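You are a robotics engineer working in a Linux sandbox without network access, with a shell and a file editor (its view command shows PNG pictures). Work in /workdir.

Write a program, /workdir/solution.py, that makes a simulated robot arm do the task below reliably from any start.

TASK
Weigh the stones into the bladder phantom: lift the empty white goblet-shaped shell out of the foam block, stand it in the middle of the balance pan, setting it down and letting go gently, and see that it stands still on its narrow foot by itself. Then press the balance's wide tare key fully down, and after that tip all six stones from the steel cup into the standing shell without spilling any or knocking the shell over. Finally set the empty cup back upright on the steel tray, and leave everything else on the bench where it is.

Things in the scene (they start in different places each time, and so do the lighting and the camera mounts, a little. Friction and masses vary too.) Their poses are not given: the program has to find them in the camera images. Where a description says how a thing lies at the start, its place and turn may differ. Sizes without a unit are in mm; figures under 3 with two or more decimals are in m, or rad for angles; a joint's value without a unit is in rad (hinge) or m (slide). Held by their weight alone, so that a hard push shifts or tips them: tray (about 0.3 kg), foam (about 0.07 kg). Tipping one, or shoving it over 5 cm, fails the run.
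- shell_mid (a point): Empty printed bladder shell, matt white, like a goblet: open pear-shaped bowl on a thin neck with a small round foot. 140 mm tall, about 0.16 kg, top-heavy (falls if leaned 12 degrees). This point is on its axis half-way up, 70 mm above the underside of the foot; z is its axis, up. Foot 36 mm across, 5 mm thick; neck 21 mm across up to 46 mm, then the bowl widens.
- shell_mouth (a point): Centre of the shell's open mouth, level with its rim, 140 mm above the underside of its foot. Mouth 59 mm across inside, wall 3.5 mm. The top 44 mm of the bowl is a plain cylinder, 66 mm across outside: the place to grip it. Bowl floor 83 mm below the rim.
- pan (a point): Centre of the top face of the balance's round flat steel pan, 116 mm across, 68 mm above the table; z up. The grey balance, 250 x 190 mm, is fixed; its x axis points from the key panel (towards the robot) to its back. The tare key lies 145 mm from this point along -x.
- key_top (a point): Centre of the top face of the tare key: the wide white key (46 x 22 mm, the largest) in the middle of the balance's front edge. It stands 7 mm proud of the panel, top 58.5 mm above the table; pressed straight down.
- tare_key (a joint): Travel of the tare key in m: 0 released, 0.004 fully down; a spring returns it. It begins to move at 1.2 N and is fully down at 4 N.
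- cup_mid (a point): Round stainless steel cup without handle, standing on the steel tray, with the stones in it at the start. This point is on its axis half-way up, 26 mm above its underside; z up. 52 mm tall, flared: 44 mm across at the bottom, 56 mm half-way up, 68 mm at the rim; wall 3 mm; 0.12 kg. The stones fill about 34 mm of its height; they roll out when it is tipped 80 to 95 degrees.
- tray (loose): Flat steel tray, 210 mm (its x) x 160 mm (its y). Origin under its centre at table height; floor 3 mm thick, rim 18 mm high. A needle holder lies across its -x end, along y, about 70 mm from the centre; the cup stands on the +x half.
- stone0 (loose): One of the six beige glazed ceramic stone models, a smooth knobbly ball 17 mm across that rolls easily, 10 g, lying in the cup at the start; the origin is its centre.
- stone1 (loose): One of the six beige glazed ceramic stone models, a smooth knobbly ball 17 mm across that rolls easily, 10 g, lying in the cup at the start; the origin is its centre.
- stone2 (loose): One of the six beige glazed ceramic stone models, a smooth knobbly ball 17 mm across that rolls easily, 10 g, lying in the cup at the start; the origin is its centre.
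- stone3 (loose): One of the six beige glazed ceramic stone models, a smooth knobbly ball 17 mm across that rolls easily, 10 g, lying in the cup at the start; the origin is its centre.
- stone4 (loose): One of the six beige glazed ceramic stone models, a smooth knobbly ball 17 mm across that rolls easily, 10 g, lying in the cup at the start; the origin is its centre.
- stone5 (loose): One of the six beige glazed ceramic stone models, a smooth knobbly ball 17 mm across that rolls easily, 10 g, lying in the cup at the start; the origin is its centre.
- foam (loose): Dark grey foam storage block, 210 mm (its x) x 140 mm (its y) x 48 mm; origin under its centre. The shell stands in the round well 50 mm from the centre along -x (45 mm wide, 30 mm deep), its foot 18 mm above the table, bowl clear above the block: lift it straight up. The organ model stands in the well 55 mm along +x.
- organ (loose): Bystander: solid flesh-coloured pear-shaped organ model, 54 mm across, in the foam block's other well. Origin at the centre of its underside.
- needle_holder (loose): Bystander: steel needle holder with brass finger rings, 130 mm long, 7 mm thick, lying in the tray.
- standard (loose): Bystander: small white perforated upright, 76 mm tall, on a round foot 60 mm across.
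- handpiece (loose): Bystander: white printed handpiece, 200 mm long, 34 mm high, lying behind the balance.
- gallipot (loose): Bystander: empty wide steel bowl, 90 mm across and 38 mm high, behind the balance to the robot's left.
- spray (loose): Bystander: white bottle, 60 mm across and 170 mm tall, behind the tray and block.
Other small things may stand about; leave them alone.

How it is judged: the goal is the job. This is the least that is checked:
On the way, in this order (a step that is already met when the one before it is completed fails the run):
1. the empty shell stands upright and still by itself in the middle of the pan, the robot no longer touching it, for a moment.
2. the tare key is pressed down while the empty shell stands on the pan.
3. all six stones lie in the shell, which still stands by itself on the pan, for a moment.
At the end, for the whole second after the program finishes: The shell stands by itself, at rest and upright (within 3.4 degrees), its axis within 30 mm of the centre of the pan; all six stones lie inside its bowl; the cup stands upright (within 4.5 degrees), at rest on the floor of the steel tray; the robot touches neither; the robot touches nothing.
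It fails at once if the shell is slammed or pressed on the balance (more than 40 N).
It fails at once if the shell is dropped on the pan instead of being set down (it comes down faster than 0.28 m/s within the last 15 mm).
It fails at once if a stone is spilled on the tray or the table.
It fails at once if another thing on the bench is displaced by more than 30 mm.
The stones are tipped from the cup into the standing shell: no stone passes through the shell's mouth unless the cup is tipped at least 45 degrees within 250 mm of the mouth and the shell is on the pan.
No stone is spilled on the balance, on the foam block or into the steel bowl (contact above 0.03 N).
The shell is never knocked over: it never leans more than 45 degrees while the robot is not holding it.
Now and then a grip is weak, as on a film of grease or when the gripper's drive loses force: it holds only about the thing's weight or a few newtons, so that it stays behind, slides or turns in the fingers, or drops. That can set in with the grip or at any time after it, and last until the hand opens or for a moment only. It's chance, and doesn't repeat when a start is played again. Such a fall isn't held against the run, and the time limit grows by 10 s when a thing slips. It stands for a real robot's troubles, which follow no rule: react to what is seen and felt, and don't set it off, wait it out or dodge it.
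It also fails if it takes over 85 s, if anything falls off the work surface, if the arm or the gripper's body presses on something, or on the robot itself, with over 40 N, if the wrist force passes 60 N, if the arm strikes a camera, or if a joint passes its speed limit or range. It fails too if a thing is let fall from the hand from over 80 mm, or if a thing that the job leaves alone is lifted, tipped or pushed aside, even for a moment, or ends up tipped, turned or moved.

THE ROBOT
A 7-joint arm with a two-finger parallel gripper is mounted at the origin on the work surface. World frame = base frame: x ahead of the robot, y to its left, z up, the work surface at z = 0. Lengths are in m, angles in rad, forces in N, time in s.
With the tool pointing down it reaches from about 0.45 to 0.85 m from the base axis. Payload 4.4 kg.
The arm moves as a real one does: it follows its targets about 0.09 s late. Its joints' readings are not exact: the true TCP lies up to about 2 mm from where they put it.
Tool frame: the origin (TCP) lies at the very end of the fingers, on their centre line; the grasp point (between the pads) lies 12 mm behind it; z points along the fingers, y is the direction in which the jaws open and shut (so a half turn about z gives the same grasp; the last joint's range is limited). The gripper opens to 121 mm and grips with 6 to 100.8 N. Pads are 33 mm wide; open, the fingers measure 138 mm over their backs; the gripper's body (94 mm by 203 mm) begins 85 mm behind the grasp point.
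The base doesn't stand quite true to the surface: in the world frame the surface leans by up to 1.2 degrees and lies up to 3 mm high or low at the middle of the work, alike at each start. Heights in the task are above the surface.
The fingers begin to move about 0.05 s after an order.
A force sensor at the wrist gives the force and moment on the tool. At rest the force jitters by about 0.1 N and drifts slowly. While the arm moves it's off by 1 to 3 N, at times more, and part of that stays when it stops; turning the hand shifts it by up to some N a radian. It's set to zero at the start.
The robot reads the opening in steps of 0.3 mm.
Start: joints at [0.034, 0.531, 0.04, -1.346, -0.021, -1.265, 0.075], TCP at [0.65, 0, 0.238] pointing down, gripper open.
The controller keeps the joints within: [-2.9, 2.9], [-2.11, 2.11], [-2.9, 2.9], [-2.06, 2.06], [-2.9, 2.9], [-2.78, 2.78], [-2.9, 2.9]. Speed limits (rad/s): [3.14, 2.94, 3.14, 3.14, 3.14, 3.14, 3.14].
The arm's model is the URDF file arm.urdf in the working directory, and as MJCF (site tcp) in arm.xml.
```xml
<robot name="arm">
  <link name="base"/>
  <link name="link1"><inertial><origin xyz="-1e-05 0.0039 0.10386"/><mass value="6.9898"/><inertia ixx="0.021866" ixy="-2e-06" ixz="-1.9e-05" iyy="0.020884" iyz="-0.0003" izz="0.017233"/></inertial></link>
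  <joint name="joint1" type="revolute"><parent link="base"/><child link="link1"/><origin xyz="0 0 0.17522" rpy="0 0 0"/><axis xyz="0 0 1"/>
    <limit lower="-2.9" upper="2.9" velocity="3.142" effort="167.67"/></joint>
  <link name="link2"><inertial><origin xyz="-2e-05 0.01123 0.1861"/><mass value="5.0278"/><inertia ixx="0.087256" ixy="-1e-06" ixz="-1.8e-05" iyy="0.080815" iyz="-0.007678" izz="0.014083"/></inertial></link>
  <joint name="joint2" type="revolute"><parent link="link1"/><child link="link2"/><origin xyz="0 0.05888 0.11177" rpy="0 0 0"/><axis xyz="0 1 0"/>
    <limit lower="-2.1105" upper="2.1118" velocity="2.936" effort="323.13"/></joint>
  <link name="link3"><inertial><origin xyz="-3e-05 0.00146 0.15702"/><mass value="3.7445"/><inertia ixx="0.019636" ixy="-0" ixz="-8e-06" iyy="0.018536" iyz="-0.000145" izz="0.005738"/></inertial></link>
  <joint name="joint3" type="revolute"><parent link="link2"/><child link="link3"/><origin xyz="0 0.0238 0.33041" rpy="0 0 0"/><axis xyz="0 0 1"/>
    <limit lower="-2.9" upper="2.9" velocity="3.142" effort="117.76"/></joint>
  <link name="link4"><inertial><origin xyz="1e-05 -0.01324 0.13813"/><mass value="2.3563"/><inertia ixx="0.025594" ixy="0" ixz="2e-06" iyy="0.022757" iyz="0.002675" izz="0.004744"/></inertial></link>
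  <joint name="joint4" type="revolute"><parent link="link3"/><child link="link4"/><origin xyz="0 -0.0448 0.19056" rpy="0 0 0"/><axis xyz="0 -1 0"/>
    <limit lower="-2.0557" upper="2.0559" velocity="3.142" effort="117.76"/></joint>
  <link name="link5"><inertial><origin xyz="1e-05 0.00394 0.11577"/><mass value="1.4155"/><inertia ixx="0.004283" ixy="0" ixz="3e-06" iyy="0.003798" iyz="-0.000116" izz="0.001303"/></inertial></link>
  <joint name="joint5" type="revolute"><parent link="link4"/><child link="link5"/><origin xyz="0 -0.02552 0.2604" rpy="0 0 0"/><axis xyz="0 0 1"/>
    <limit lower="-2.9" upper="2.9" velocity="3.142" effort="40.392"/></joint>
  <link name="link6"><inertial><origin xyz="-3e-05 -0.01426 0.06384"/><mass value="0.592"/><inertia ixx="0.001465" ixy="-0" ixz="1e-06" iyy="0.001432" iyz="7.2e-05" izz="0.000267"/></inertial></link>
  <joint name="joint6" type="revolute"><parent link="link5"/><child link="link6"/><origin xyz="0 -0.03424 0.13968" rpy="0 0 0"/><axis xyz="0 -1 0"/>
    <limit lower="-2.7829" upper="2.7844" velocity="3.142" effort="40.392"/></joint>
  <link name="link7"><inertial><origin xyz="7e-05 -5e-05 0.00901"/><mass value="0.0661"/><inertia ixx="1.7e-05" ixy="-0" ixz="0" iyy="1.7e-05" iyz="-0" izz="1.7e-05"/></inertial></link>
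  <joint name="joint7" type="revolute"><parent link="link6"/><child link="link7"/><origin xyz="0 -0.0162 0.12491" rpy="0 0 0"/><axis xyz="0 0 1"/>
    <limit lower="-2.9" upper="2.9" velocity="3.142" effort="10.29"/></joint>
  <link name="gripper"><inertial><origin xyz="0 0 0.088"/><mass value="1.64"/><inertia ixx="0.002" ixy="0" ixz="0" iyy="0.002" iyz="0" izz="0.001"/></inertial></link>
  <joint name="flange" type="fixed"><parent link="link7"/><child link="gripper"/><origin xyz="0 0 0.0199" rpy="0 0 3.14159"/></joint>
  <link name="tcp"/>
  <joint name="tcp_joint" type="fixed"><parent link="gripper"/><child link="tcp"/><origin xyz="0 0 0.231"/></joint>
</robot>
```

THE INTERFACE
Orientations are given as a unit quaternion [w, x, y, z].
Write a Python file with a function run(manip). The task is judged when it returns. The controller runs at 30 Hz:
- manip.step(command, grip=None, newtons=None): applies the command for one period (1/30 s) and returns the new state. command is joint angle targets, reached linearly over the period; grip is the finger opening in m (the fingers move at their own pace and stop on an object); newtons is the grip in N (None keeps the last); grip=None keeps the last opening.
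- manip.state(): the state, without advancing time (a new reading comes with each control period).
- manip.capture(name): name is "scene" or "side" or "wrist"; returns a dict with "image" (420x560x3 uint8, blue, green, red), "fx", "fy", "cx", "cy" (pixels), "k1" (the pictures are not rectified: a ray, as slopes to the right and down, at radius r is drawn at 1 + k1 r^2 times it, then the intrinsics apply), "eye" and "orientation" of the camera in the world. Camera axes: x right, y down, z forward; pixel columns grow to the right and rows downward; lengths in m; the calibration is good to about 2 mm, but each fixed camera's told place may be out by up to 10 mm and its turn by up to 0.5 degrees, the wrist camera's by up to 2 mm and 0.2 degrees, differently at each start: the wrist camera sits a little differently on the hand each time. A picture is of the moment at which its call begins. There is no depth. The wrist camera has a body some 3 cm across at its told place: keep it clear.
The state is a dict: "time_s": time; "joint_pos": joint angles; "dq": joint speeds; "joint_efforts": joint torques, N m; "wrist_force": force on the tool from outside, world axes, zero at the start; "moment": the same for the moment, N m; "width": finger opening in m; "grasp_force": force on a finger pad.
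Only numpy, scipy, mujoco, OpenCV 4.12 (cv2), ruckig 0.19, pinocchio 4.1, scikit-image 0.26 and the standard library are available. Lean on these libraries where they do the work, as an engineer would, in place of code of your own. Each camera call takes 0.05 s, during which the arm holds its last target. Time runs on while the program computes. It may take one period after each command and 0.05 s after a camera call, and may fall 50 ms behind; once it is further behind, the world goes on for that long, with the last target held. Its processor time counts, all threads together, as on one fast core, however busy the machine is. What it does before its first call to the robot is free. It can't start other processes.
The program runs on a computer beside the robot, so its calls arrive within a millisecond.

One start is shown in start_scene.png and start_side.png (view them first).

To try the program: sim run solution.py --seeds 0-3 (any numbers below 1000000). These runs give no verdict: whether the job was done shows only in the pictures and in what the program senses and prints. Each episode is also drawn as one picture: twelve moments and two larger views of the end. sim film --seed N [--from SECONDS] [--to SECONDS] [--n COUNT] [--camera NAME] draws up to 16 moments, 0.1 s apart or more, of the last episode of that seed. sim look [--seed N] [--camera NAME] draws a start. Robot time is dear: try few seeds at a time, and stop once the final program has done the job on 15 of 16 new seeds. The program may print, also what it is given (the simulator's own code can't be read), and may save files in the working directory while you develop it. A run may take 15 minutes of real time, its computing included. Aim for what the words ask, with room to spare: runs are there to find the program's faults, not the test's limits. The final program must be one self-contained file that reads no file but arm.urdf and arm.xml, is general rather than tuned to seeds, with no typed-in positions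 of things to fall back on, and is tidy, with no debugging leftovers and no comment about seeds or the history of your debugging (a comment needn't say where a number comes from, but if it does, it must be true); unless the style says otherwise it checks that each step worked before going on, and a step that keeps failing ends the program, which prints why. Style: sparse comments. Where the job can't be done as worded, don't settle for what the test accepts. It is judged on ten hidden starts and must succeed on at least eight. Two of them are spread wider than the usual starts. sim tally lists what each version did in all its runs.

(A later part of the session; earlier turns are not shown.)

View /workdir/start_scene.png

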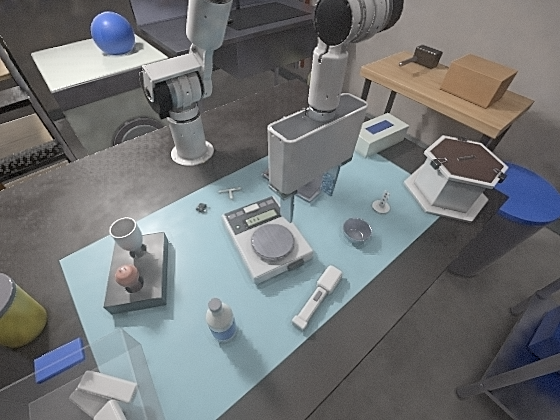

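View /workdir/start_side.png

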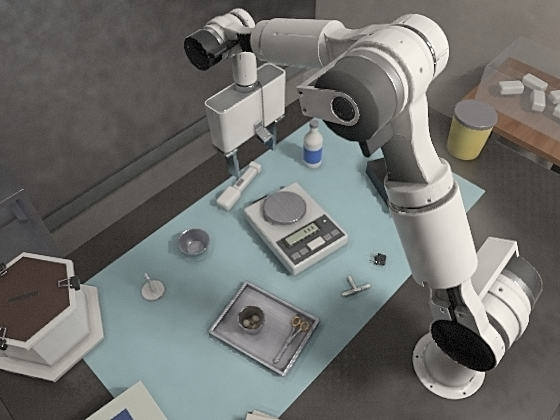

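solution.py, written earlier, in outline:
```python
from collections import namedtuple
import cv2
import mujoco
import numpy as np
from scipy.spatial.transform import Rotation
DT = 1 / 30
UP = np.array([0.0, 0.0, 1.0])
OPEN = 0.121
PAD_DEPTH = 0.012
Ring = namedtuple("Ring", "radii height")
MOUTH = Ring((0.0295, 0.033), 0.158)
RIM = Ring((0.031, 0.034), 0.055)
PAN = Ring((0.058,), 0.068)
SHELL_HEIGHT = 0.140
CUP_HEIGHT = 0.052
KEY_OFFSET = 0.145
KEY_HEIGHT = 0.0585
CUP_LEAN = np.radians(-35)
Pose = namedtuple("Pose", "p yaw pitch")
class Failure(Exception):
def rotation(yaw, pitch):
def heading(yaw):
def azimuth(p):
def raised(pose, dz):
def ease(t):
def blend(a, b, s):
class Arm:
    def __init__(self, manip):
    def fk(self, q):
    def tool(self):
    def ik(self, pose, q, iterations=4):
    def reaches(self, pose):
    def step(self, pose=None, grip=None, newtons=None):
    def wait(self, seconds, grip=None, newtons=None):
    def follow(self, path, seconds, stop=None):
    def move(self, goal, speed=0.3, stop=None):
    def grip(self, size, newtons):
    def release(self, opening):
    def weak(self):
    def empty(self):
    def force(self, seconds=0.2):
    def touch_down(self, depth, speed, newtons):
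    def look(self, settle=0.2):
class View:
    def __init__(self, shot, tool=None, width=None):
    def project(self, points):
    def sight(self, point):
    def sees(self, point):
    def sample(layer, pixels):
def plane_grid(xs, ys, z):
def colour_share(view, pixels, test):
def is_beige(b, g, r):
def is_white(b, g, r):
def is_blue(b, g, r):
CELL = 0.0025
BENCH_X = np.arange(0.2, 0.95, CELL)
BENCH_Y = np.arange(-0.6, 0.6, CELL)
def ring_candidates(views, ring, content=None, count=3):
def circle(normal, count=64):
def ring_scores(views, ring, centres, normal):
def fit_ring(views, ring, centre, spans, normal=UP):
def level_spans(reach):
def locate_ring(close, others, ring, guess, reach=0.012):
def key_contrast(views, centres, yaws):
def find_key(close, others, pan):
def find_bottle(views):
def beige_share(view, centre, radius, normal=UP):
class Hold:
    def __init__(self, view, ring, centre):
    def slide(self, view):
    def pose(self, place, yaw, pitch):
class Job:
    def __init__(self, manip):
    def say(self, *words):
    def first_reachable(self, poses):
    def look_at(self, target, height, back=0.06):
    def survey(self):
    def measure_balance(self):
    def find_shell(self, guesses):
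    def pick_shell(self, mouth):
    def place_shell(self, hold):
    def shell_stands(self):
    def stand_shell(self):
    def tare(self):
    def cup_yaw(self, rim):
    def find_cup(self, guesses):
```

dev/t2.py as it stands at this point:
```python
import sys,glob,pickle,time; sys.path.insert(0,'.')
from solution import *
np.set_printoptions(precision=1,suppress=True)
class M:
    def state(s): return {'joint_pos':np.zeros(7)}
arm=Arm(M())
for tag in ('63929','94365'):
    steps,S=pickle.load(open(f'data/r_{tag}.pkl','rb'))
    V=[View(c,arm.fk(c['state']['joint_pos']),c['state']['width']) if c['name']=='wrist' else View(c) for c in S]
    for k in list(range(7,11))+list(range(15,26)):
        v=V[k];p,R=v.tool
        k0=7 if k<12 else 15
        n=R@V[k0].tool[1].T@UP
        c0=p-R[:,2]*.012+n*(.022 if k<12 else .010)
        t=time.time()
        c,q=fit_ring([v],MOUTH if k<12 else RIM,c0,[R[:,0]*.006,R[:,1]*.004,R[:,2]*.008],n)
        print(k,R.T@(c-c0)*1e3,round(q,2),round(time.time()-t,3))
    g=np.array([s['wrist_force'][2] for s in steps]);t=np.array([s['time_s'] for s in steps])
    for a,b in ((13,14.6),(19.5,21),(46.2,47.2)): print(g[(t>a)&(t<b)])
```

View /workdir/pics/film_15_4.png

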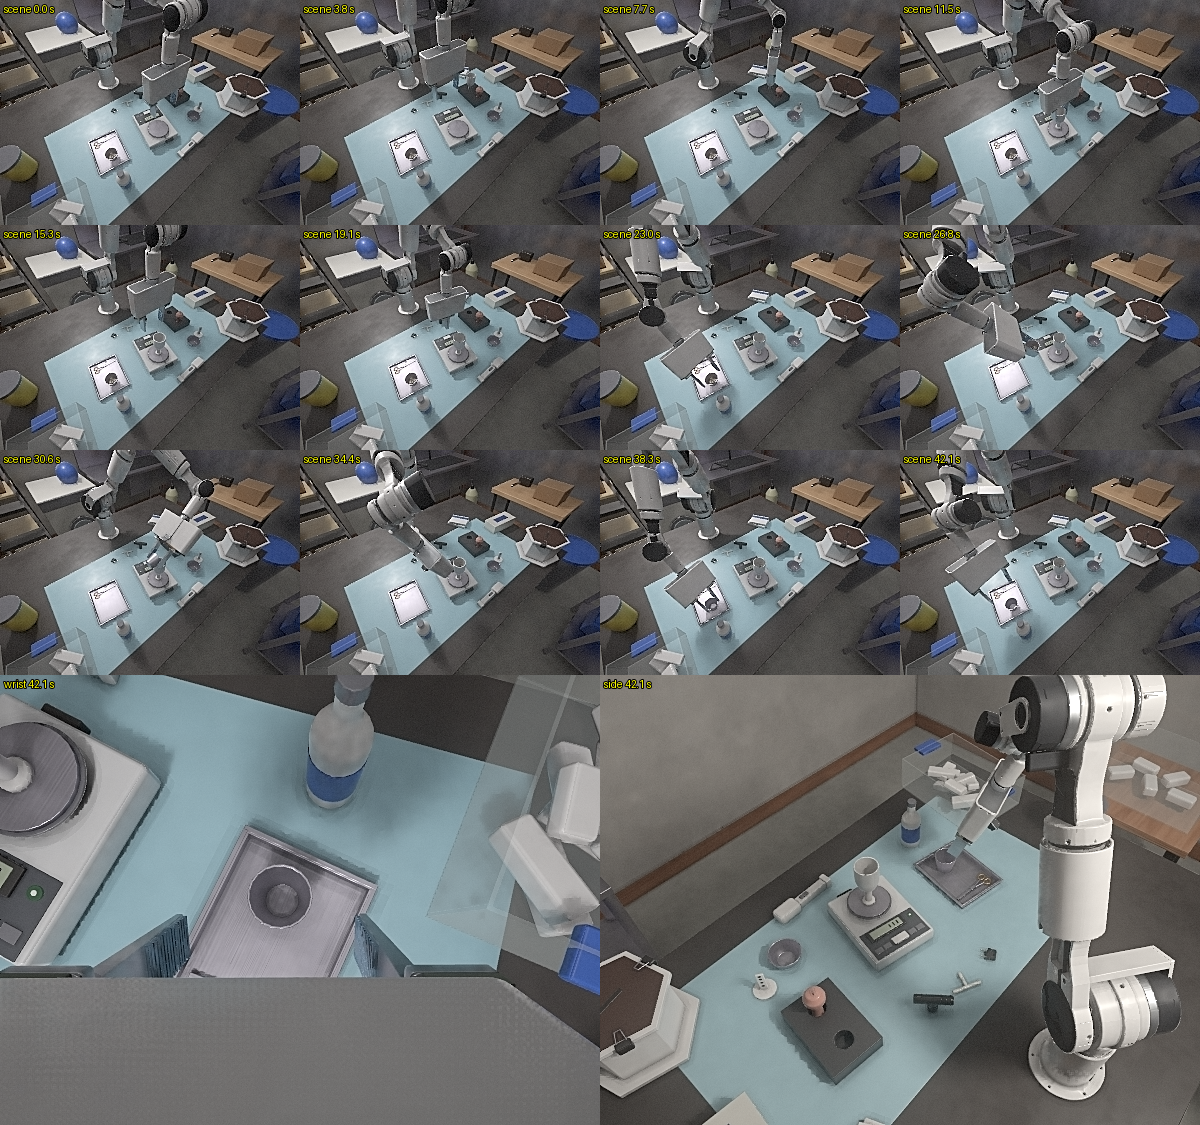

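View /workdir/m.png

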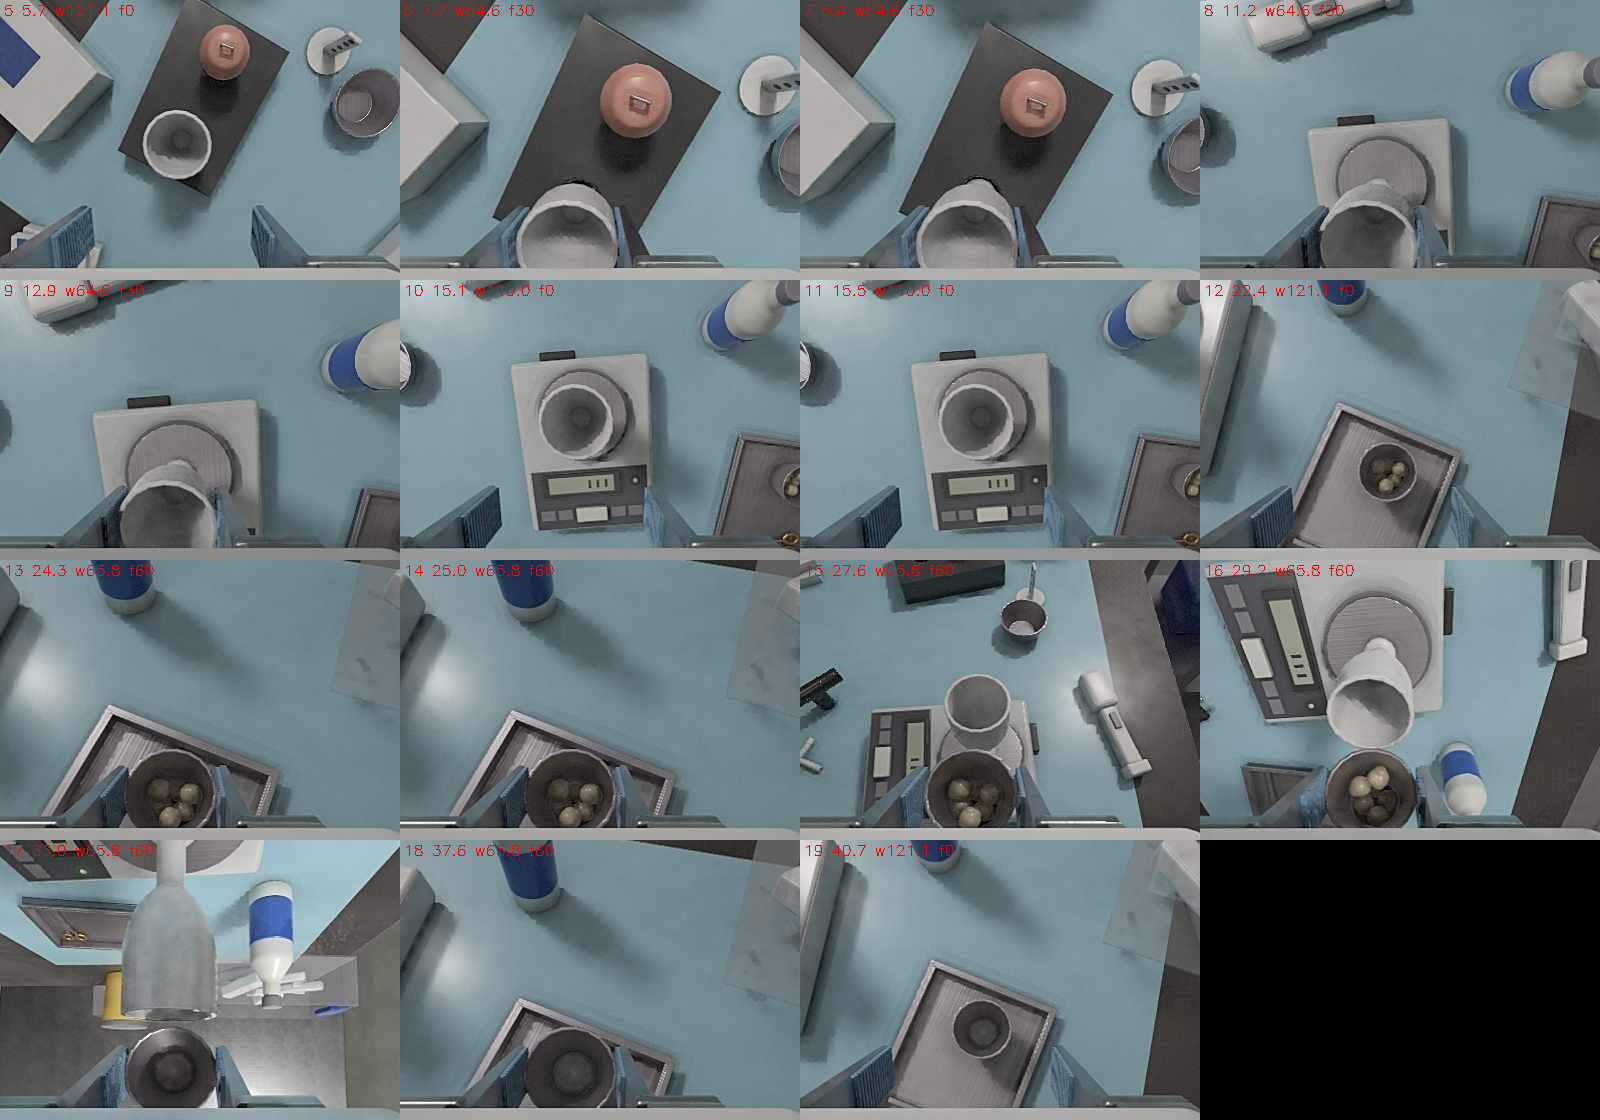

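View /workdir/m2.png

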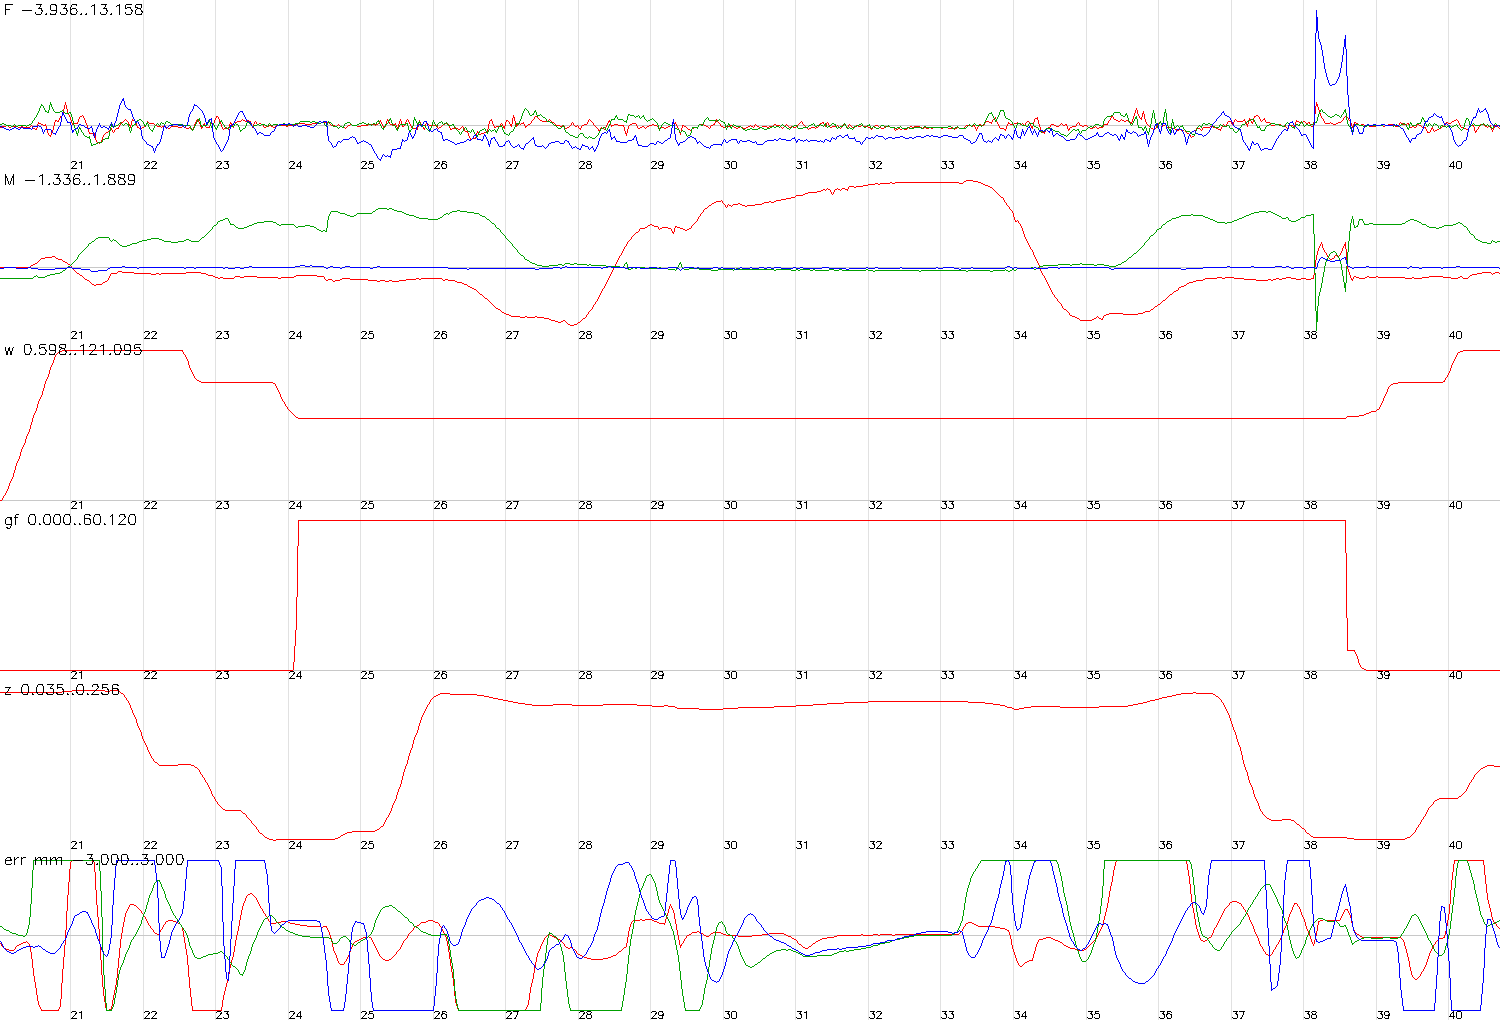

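```bash
cd /workdir; cat > dev/zoom.py <<'E'
import sys,pickle,cv2,numpy as np
rows=[]
for tag in sys.argv[1:]:
    steps,S=pickle.load(open(f'data/r_{tag}.pkl','rb'))
    I=[]
    for c in S:
        if c['state']['time_s']>19 and 0.05<c['state']['width']<.072 and c['name']=='wrist':
            im=cv2.resize(c['image'][185:295,190:310],None,fx=2.3,fy=2.3,interpolation=cv2.INTER_CUBIC)
            im=(255*(im/255)**.7).astype(np.uint8)
            cv2.putText(im,'%.1f'%c['state']['time_s'],(3,15),0,.5,(0,0,255),1);I.append(im)
    I=I[-6:]
    while len(I)<6: I.append(I[0]*0)
    rows.append(np.hstack(I))
cv2.imwrite('m.png',np.vstack(rows))
E
python dev/zoom.py 33001 31968 28682 70332
```

View /workdir/m.png

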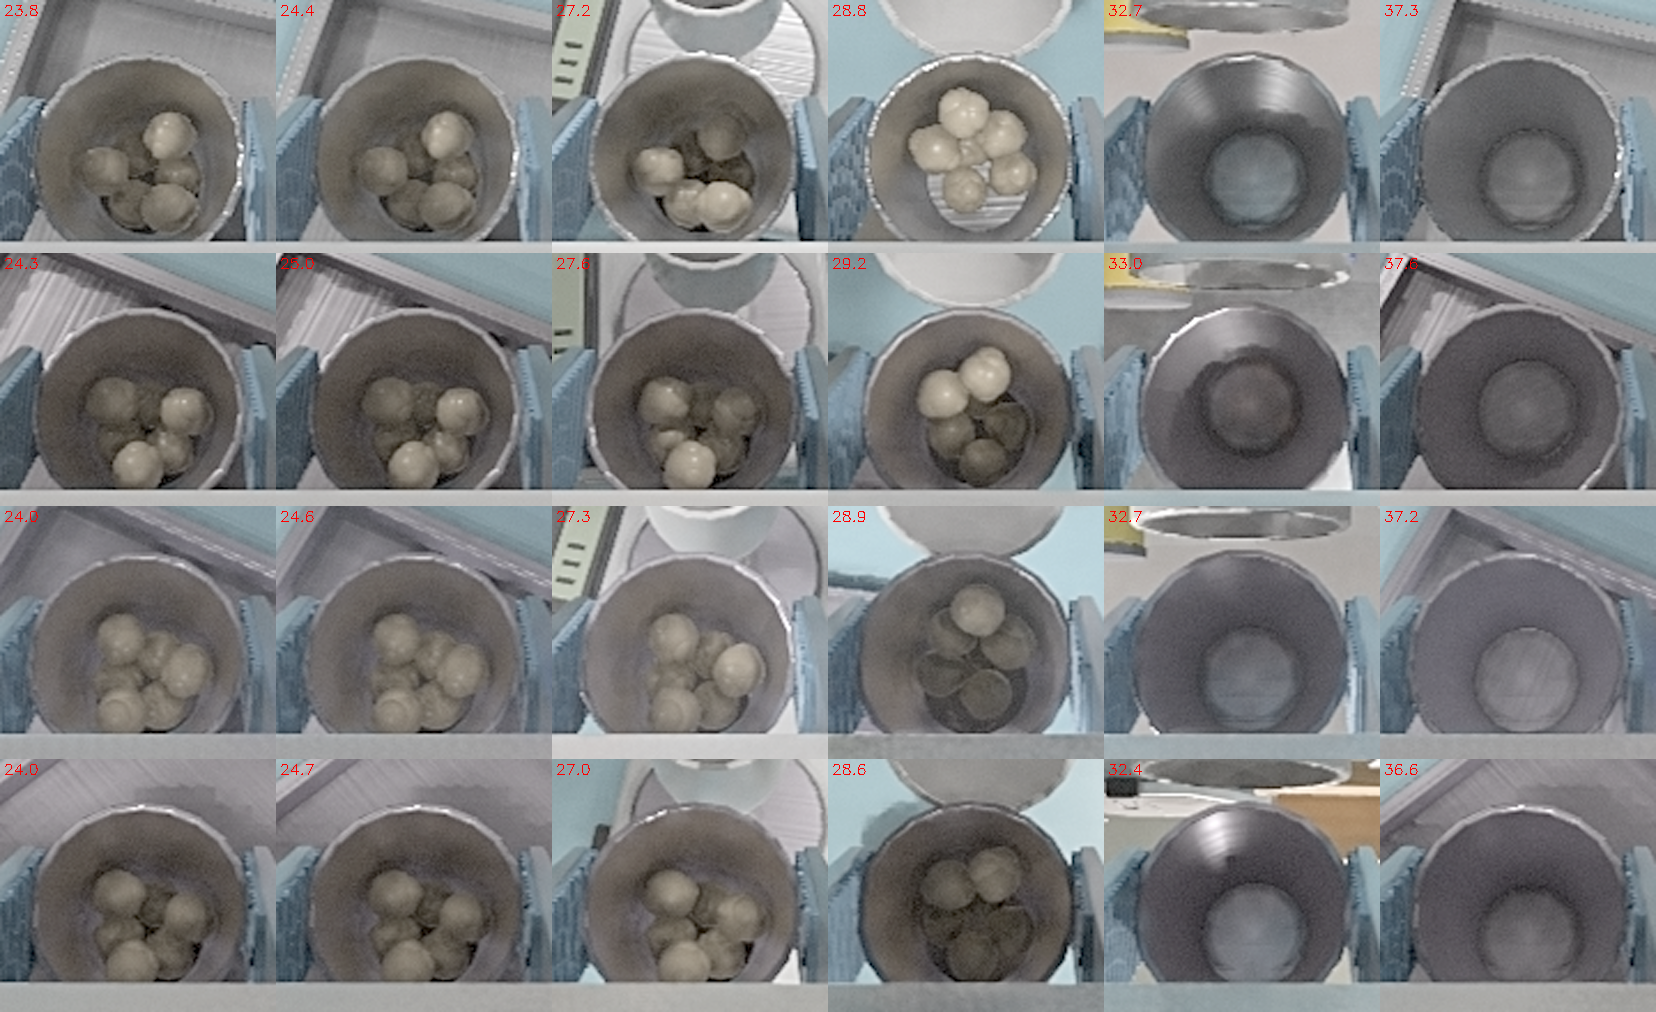

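```bash
cd /workdir; cat > dev/t3.py <<'E'
import sys,glob,pickle,time; sys.path.insert(0,'.')
from solution import *
np.set_printoptions(precision=2,suppress=True,linewidth=200)
class M:
    def state(s): return {'joint_pos':np.zeros(7)}
arm=Arm(M())
for tag in sys.argv[1:]:
    steps,S=pickle.load(open(f'data/r_{tag}.pkl','rb'))
    V=[View(c,arm.fk(c['state']['joint_pos']),c['state']['width']) for c in S if c['state']['time_s']>19 and 0.05<c['state']['width']<.072 and c['name']=='wrist']
    p,R=V[0].tool
    h=Hold(V[0],RIM,p-R[:,2]*.012+UP*.009)
    print(tag)
    for v in V:
        p,R=v.tool;A=[];T=np.arange(-30,75,3)
        for th in np.radians(T):
            ax=Rotation.from_rotvec([0,th,0]).apply(h.axis)
            c=h.seen+.004*(ax-h.axis)
            cs=p+(c-np.arange(-.002,.0021,.001)[:,None]*h.axis)@R.T
            A.append([ring_scores([v],RIM,cs,R@ax).max(),ring_scores([v],Ring((.0195,),0),cs-.049*R@ax,R@ax).max()])
        A=np.array(A);s=A.sum(1)
        print('  rim',T[A[:,0].argmax()],'floor',T[A[:,1].argmax()],'sum',T[s.argmax()],A[s.argmax()],(100*A[::2,1]).astype(int))
E
python dev/t3.py 33001 31968 28682 70332 63929 94365
```

```text
33001
  rim -3 floor -18 sum 0 [0.58 0.33] [16 30 38 31 30 33 33 26 21 26 24 33 26 20 19 15 17 22]
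  rim -3 floor -18 sum 3 [0.56 0.34] [20 22 36 26 30 26 32 27 20 24 24 35 26 19 19 18 22 26]
  rim -3 floor -21 sum 3 [0.59 0.41] [24 38 45 31 27 33 36 27 21 29 25 32 33 21 15 16 26 35]
  rim 3 floor 3 sum 3 [0.61 0.48] [38 31 30 37 35 39 43 45 40 35 31 43 37 32 24 19 21 24]
  rim 0 floor 54 sum 9 [0.53 0.38] [13 15 20 22 23 32 24 33 24 21 18 28 37 31 38 30 20 26]
  rim -3 floor -3 sum -3 [0.61 0.34] [15 16 21 22 24 27 21 21 17 15 10 24 25 20 22 21 21 22]
31968
  rim -6 floor -24 sum 6 [0.65 0.31] [28 38 31 29 21 21 31 25 22 27 23 29 36 26 29 25 25 28]
  rim -6 floor -24 sum 3 [0.67 0.32] [29 41 27 29 21 21 31 26 24 27 23 29 35 31 24 27 24 25]
  rim -3 floor 42 sum 6 [0.51 0.32] [27 31 24 30 28 24 31 25 23 29 22 29 35 20 16 12 22 29]
  rim -3 floor 42 sum 3 [0.57 0.37] [17 31 23 26 32 34 27 36 32 33 23 32 38 32 21 21 15 16]
  rim -3 floor 21 sum 21 [0.44 0.36] [15 16  7 11 12 14 19 25 29 23 16 18 24 21 28 25 27 22]
  rim 6 floor 12 sum 12 [0.56 0.27] [12 15 10  8 15 14 23 26 22 16 11 16 22 22 25 21 21 21]
28682
  rim -3 floor 36 sum 0 [0.57 0.31] [21 32 29 21 26 30 25 23 26 22 21 33 30 28 24 24 21 21]
  rim -6 floor 36 sum 0 [0.54 0.31] [21 32 29 21 25 31 25 23 27 22 21 34 29 23 24 19 17 20]
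  rim 6 floor 36 sum 3 [0.63 0.36] [21 31 34 23 25 32 30 27 27 23 21 37 29 23 20 18 20 33]
  rim 9 floor 0 sum 0 [0.58 0.35] [10 18 24 27 26 34 22 21 22 23 24 27 30 30 25 18 19 19]
  rim 0 floor 48 sum 0 [0.61 0.27] [10 11 16 17 18 27 19 20 14 14 11 18 26 29 26 21 23 26]
  rim 0 floor 3 sum 3 [0.54 0.34] [ 9 10 18 19 21 31 26 18 14 11  9 19 23 22 17 16 16 19]
70332
  rim -3 floor 0 sum 0 [0.62 0.35] [19 33 27 25 28 34 32 23 21 24 20 30 33 26 22 18 13 17]
  rim -3 floor -24 sum 0 [0.62 0.34] [16 34 29 25 28 34 32 23 21 24 22 30 31 25 22 15 14 16]
  rim -3 floor -24 sum 6 [0.56 0.36] [22 38 29 27 31 34 35 26 24 25 25 28 30 26 17 14 20 29]
  rim 3 floor 39 sum 0 [0.61 0.27] [12 15 19 20 30 26 18 20 21 18 21 28 29 22 20 18 18 22]
  rim 3 floor 48 sum 0 [0.58 0.4 ] [12 14 18 20 27 39 24 19 20 19 14 24 39 43 37 33 25 28]
  rim 0 floor -3 sum -3 [0.62 0.31] [12 14 16 20 28 20 21 17 13 11 11 24 30 20 19 14 11 16]
63929
  rim -3 floor -24 sum 3 [0.61 0.36] [19 38 28 24 25 24 35 29 29 29 23 30 30 26 17 16 16 18]
  rim -3 floor 3 sum 3 [0.63 0.38] [22 37 29 25 24 26 36 28 29 30 22 30 30 26 20 17 17 19]
  rim 0 floor 3 sum 3 [0.61 0.4 ] [23 34 31 27 27 27 36 28 28 30 22 32 34 21 12 10  9 12]
  rim -3 floor -24 sum 3 [0.66 0.37] [23 51 32 31 27 35 37 28 28 27 22 31 34 19 20 26 30 29]
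  rim 0 floor 36 sum 12 [0.63 0.39] [26 27 25 29 39 22 25 39 33 36 36 45 37 28 25 21 16 21]
  rim -6 floor 39 sum 0 [0.57 0.33] [20 19 22 21 30 32 22 28 27 24 24 37 32 31 23 19 15 22]
  rim 3 floor 0 sum 0 [0.53 0.36] [10 11 15 19 21 35 29 23 14 13  8 17 20 27 22 20 16 20]
  rim 9 floor 0 sum 0 [0.62 0.34] [ 9 11 18 16 16 33 23 22 21 21 14 24 27 22 23 26 23 19]
  rim 9 floor 0 sum 0 [0.62 0.33] [11 13 16 17 17 32 23 24 21 22 14 24 26 22 24 25 22 21]
  rim 3 floor 0 sum 0 [0.65 0.33] [ 8 14 18 20 22 32 24 21 14 14  9 24 29 18 23 25 28 31]
  rim 0 floor 0 sum 0 [0.63 0.31] [11 14 16 18 20 31 26 21 14 12  8 22 21 23 19 18 14 18]
94365
  rim 0 floor 3 sum 3 [0.51 0.31] [22 30 27 24 21 26 28 22 23 25 20 29 23 21 12 11 15 19]
  rim 0 floor 36 sum 3 [0.5 0.3] [18 29 24 21 23 26 26 23 24 20 17 32 24 19 14 17 16 19]
  rim 0 floor -21 sum 3 [0.61 0.31] [16 31 24 23 22 28 29 21 24 20 17 31 28 20 13 11  9 10]
  rim -3 floor -21 sum 3 [0.65 0.38] [21 41 34 27 26 35 34 30 26 29 24 38 33 21 24 26 25 27]
  rim 0 floor 0 sum 0 [0.63 0.44] [19 21 20 21 34 43 24 31 32 30 26 36 38 28 27 25 21 21]
  rim -6 floor 3 sum 3 [0.51 0.4 ] [13 19 18 22 32 37 22 24 23 24 22 31 29 29 21 20 15 21]
  rim -3 floor 45 sum 0 [0.56 0.3 ] [10  9 18 15 18 30 25 24 13 10 11 19 26 25 20 16 15 15]
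  rim -3 floor 42 sum 0 [0.63 0.28] [10 10 17 17 18 27 19 21 12 12 12 19 27 26 19 15 11 15]
  rim -3 floor 42 sum 0 [0.63 0.27] [10  9 17 18 16 27 20 22 13 12 12 21 28 26 21 15 11 12]
  rim 0 floor -3 sum 0 [0.67 0.32] [ 9 13 17 17 23 31 30 21 15 15 11 25 30 21 25 27 22 26]
  rim 3 floor 3 sum 3 [0.51 0.35] [ 7 12 17 19 20 34 26 19 13  9  8 21 20 16 14 13 15 17]
```

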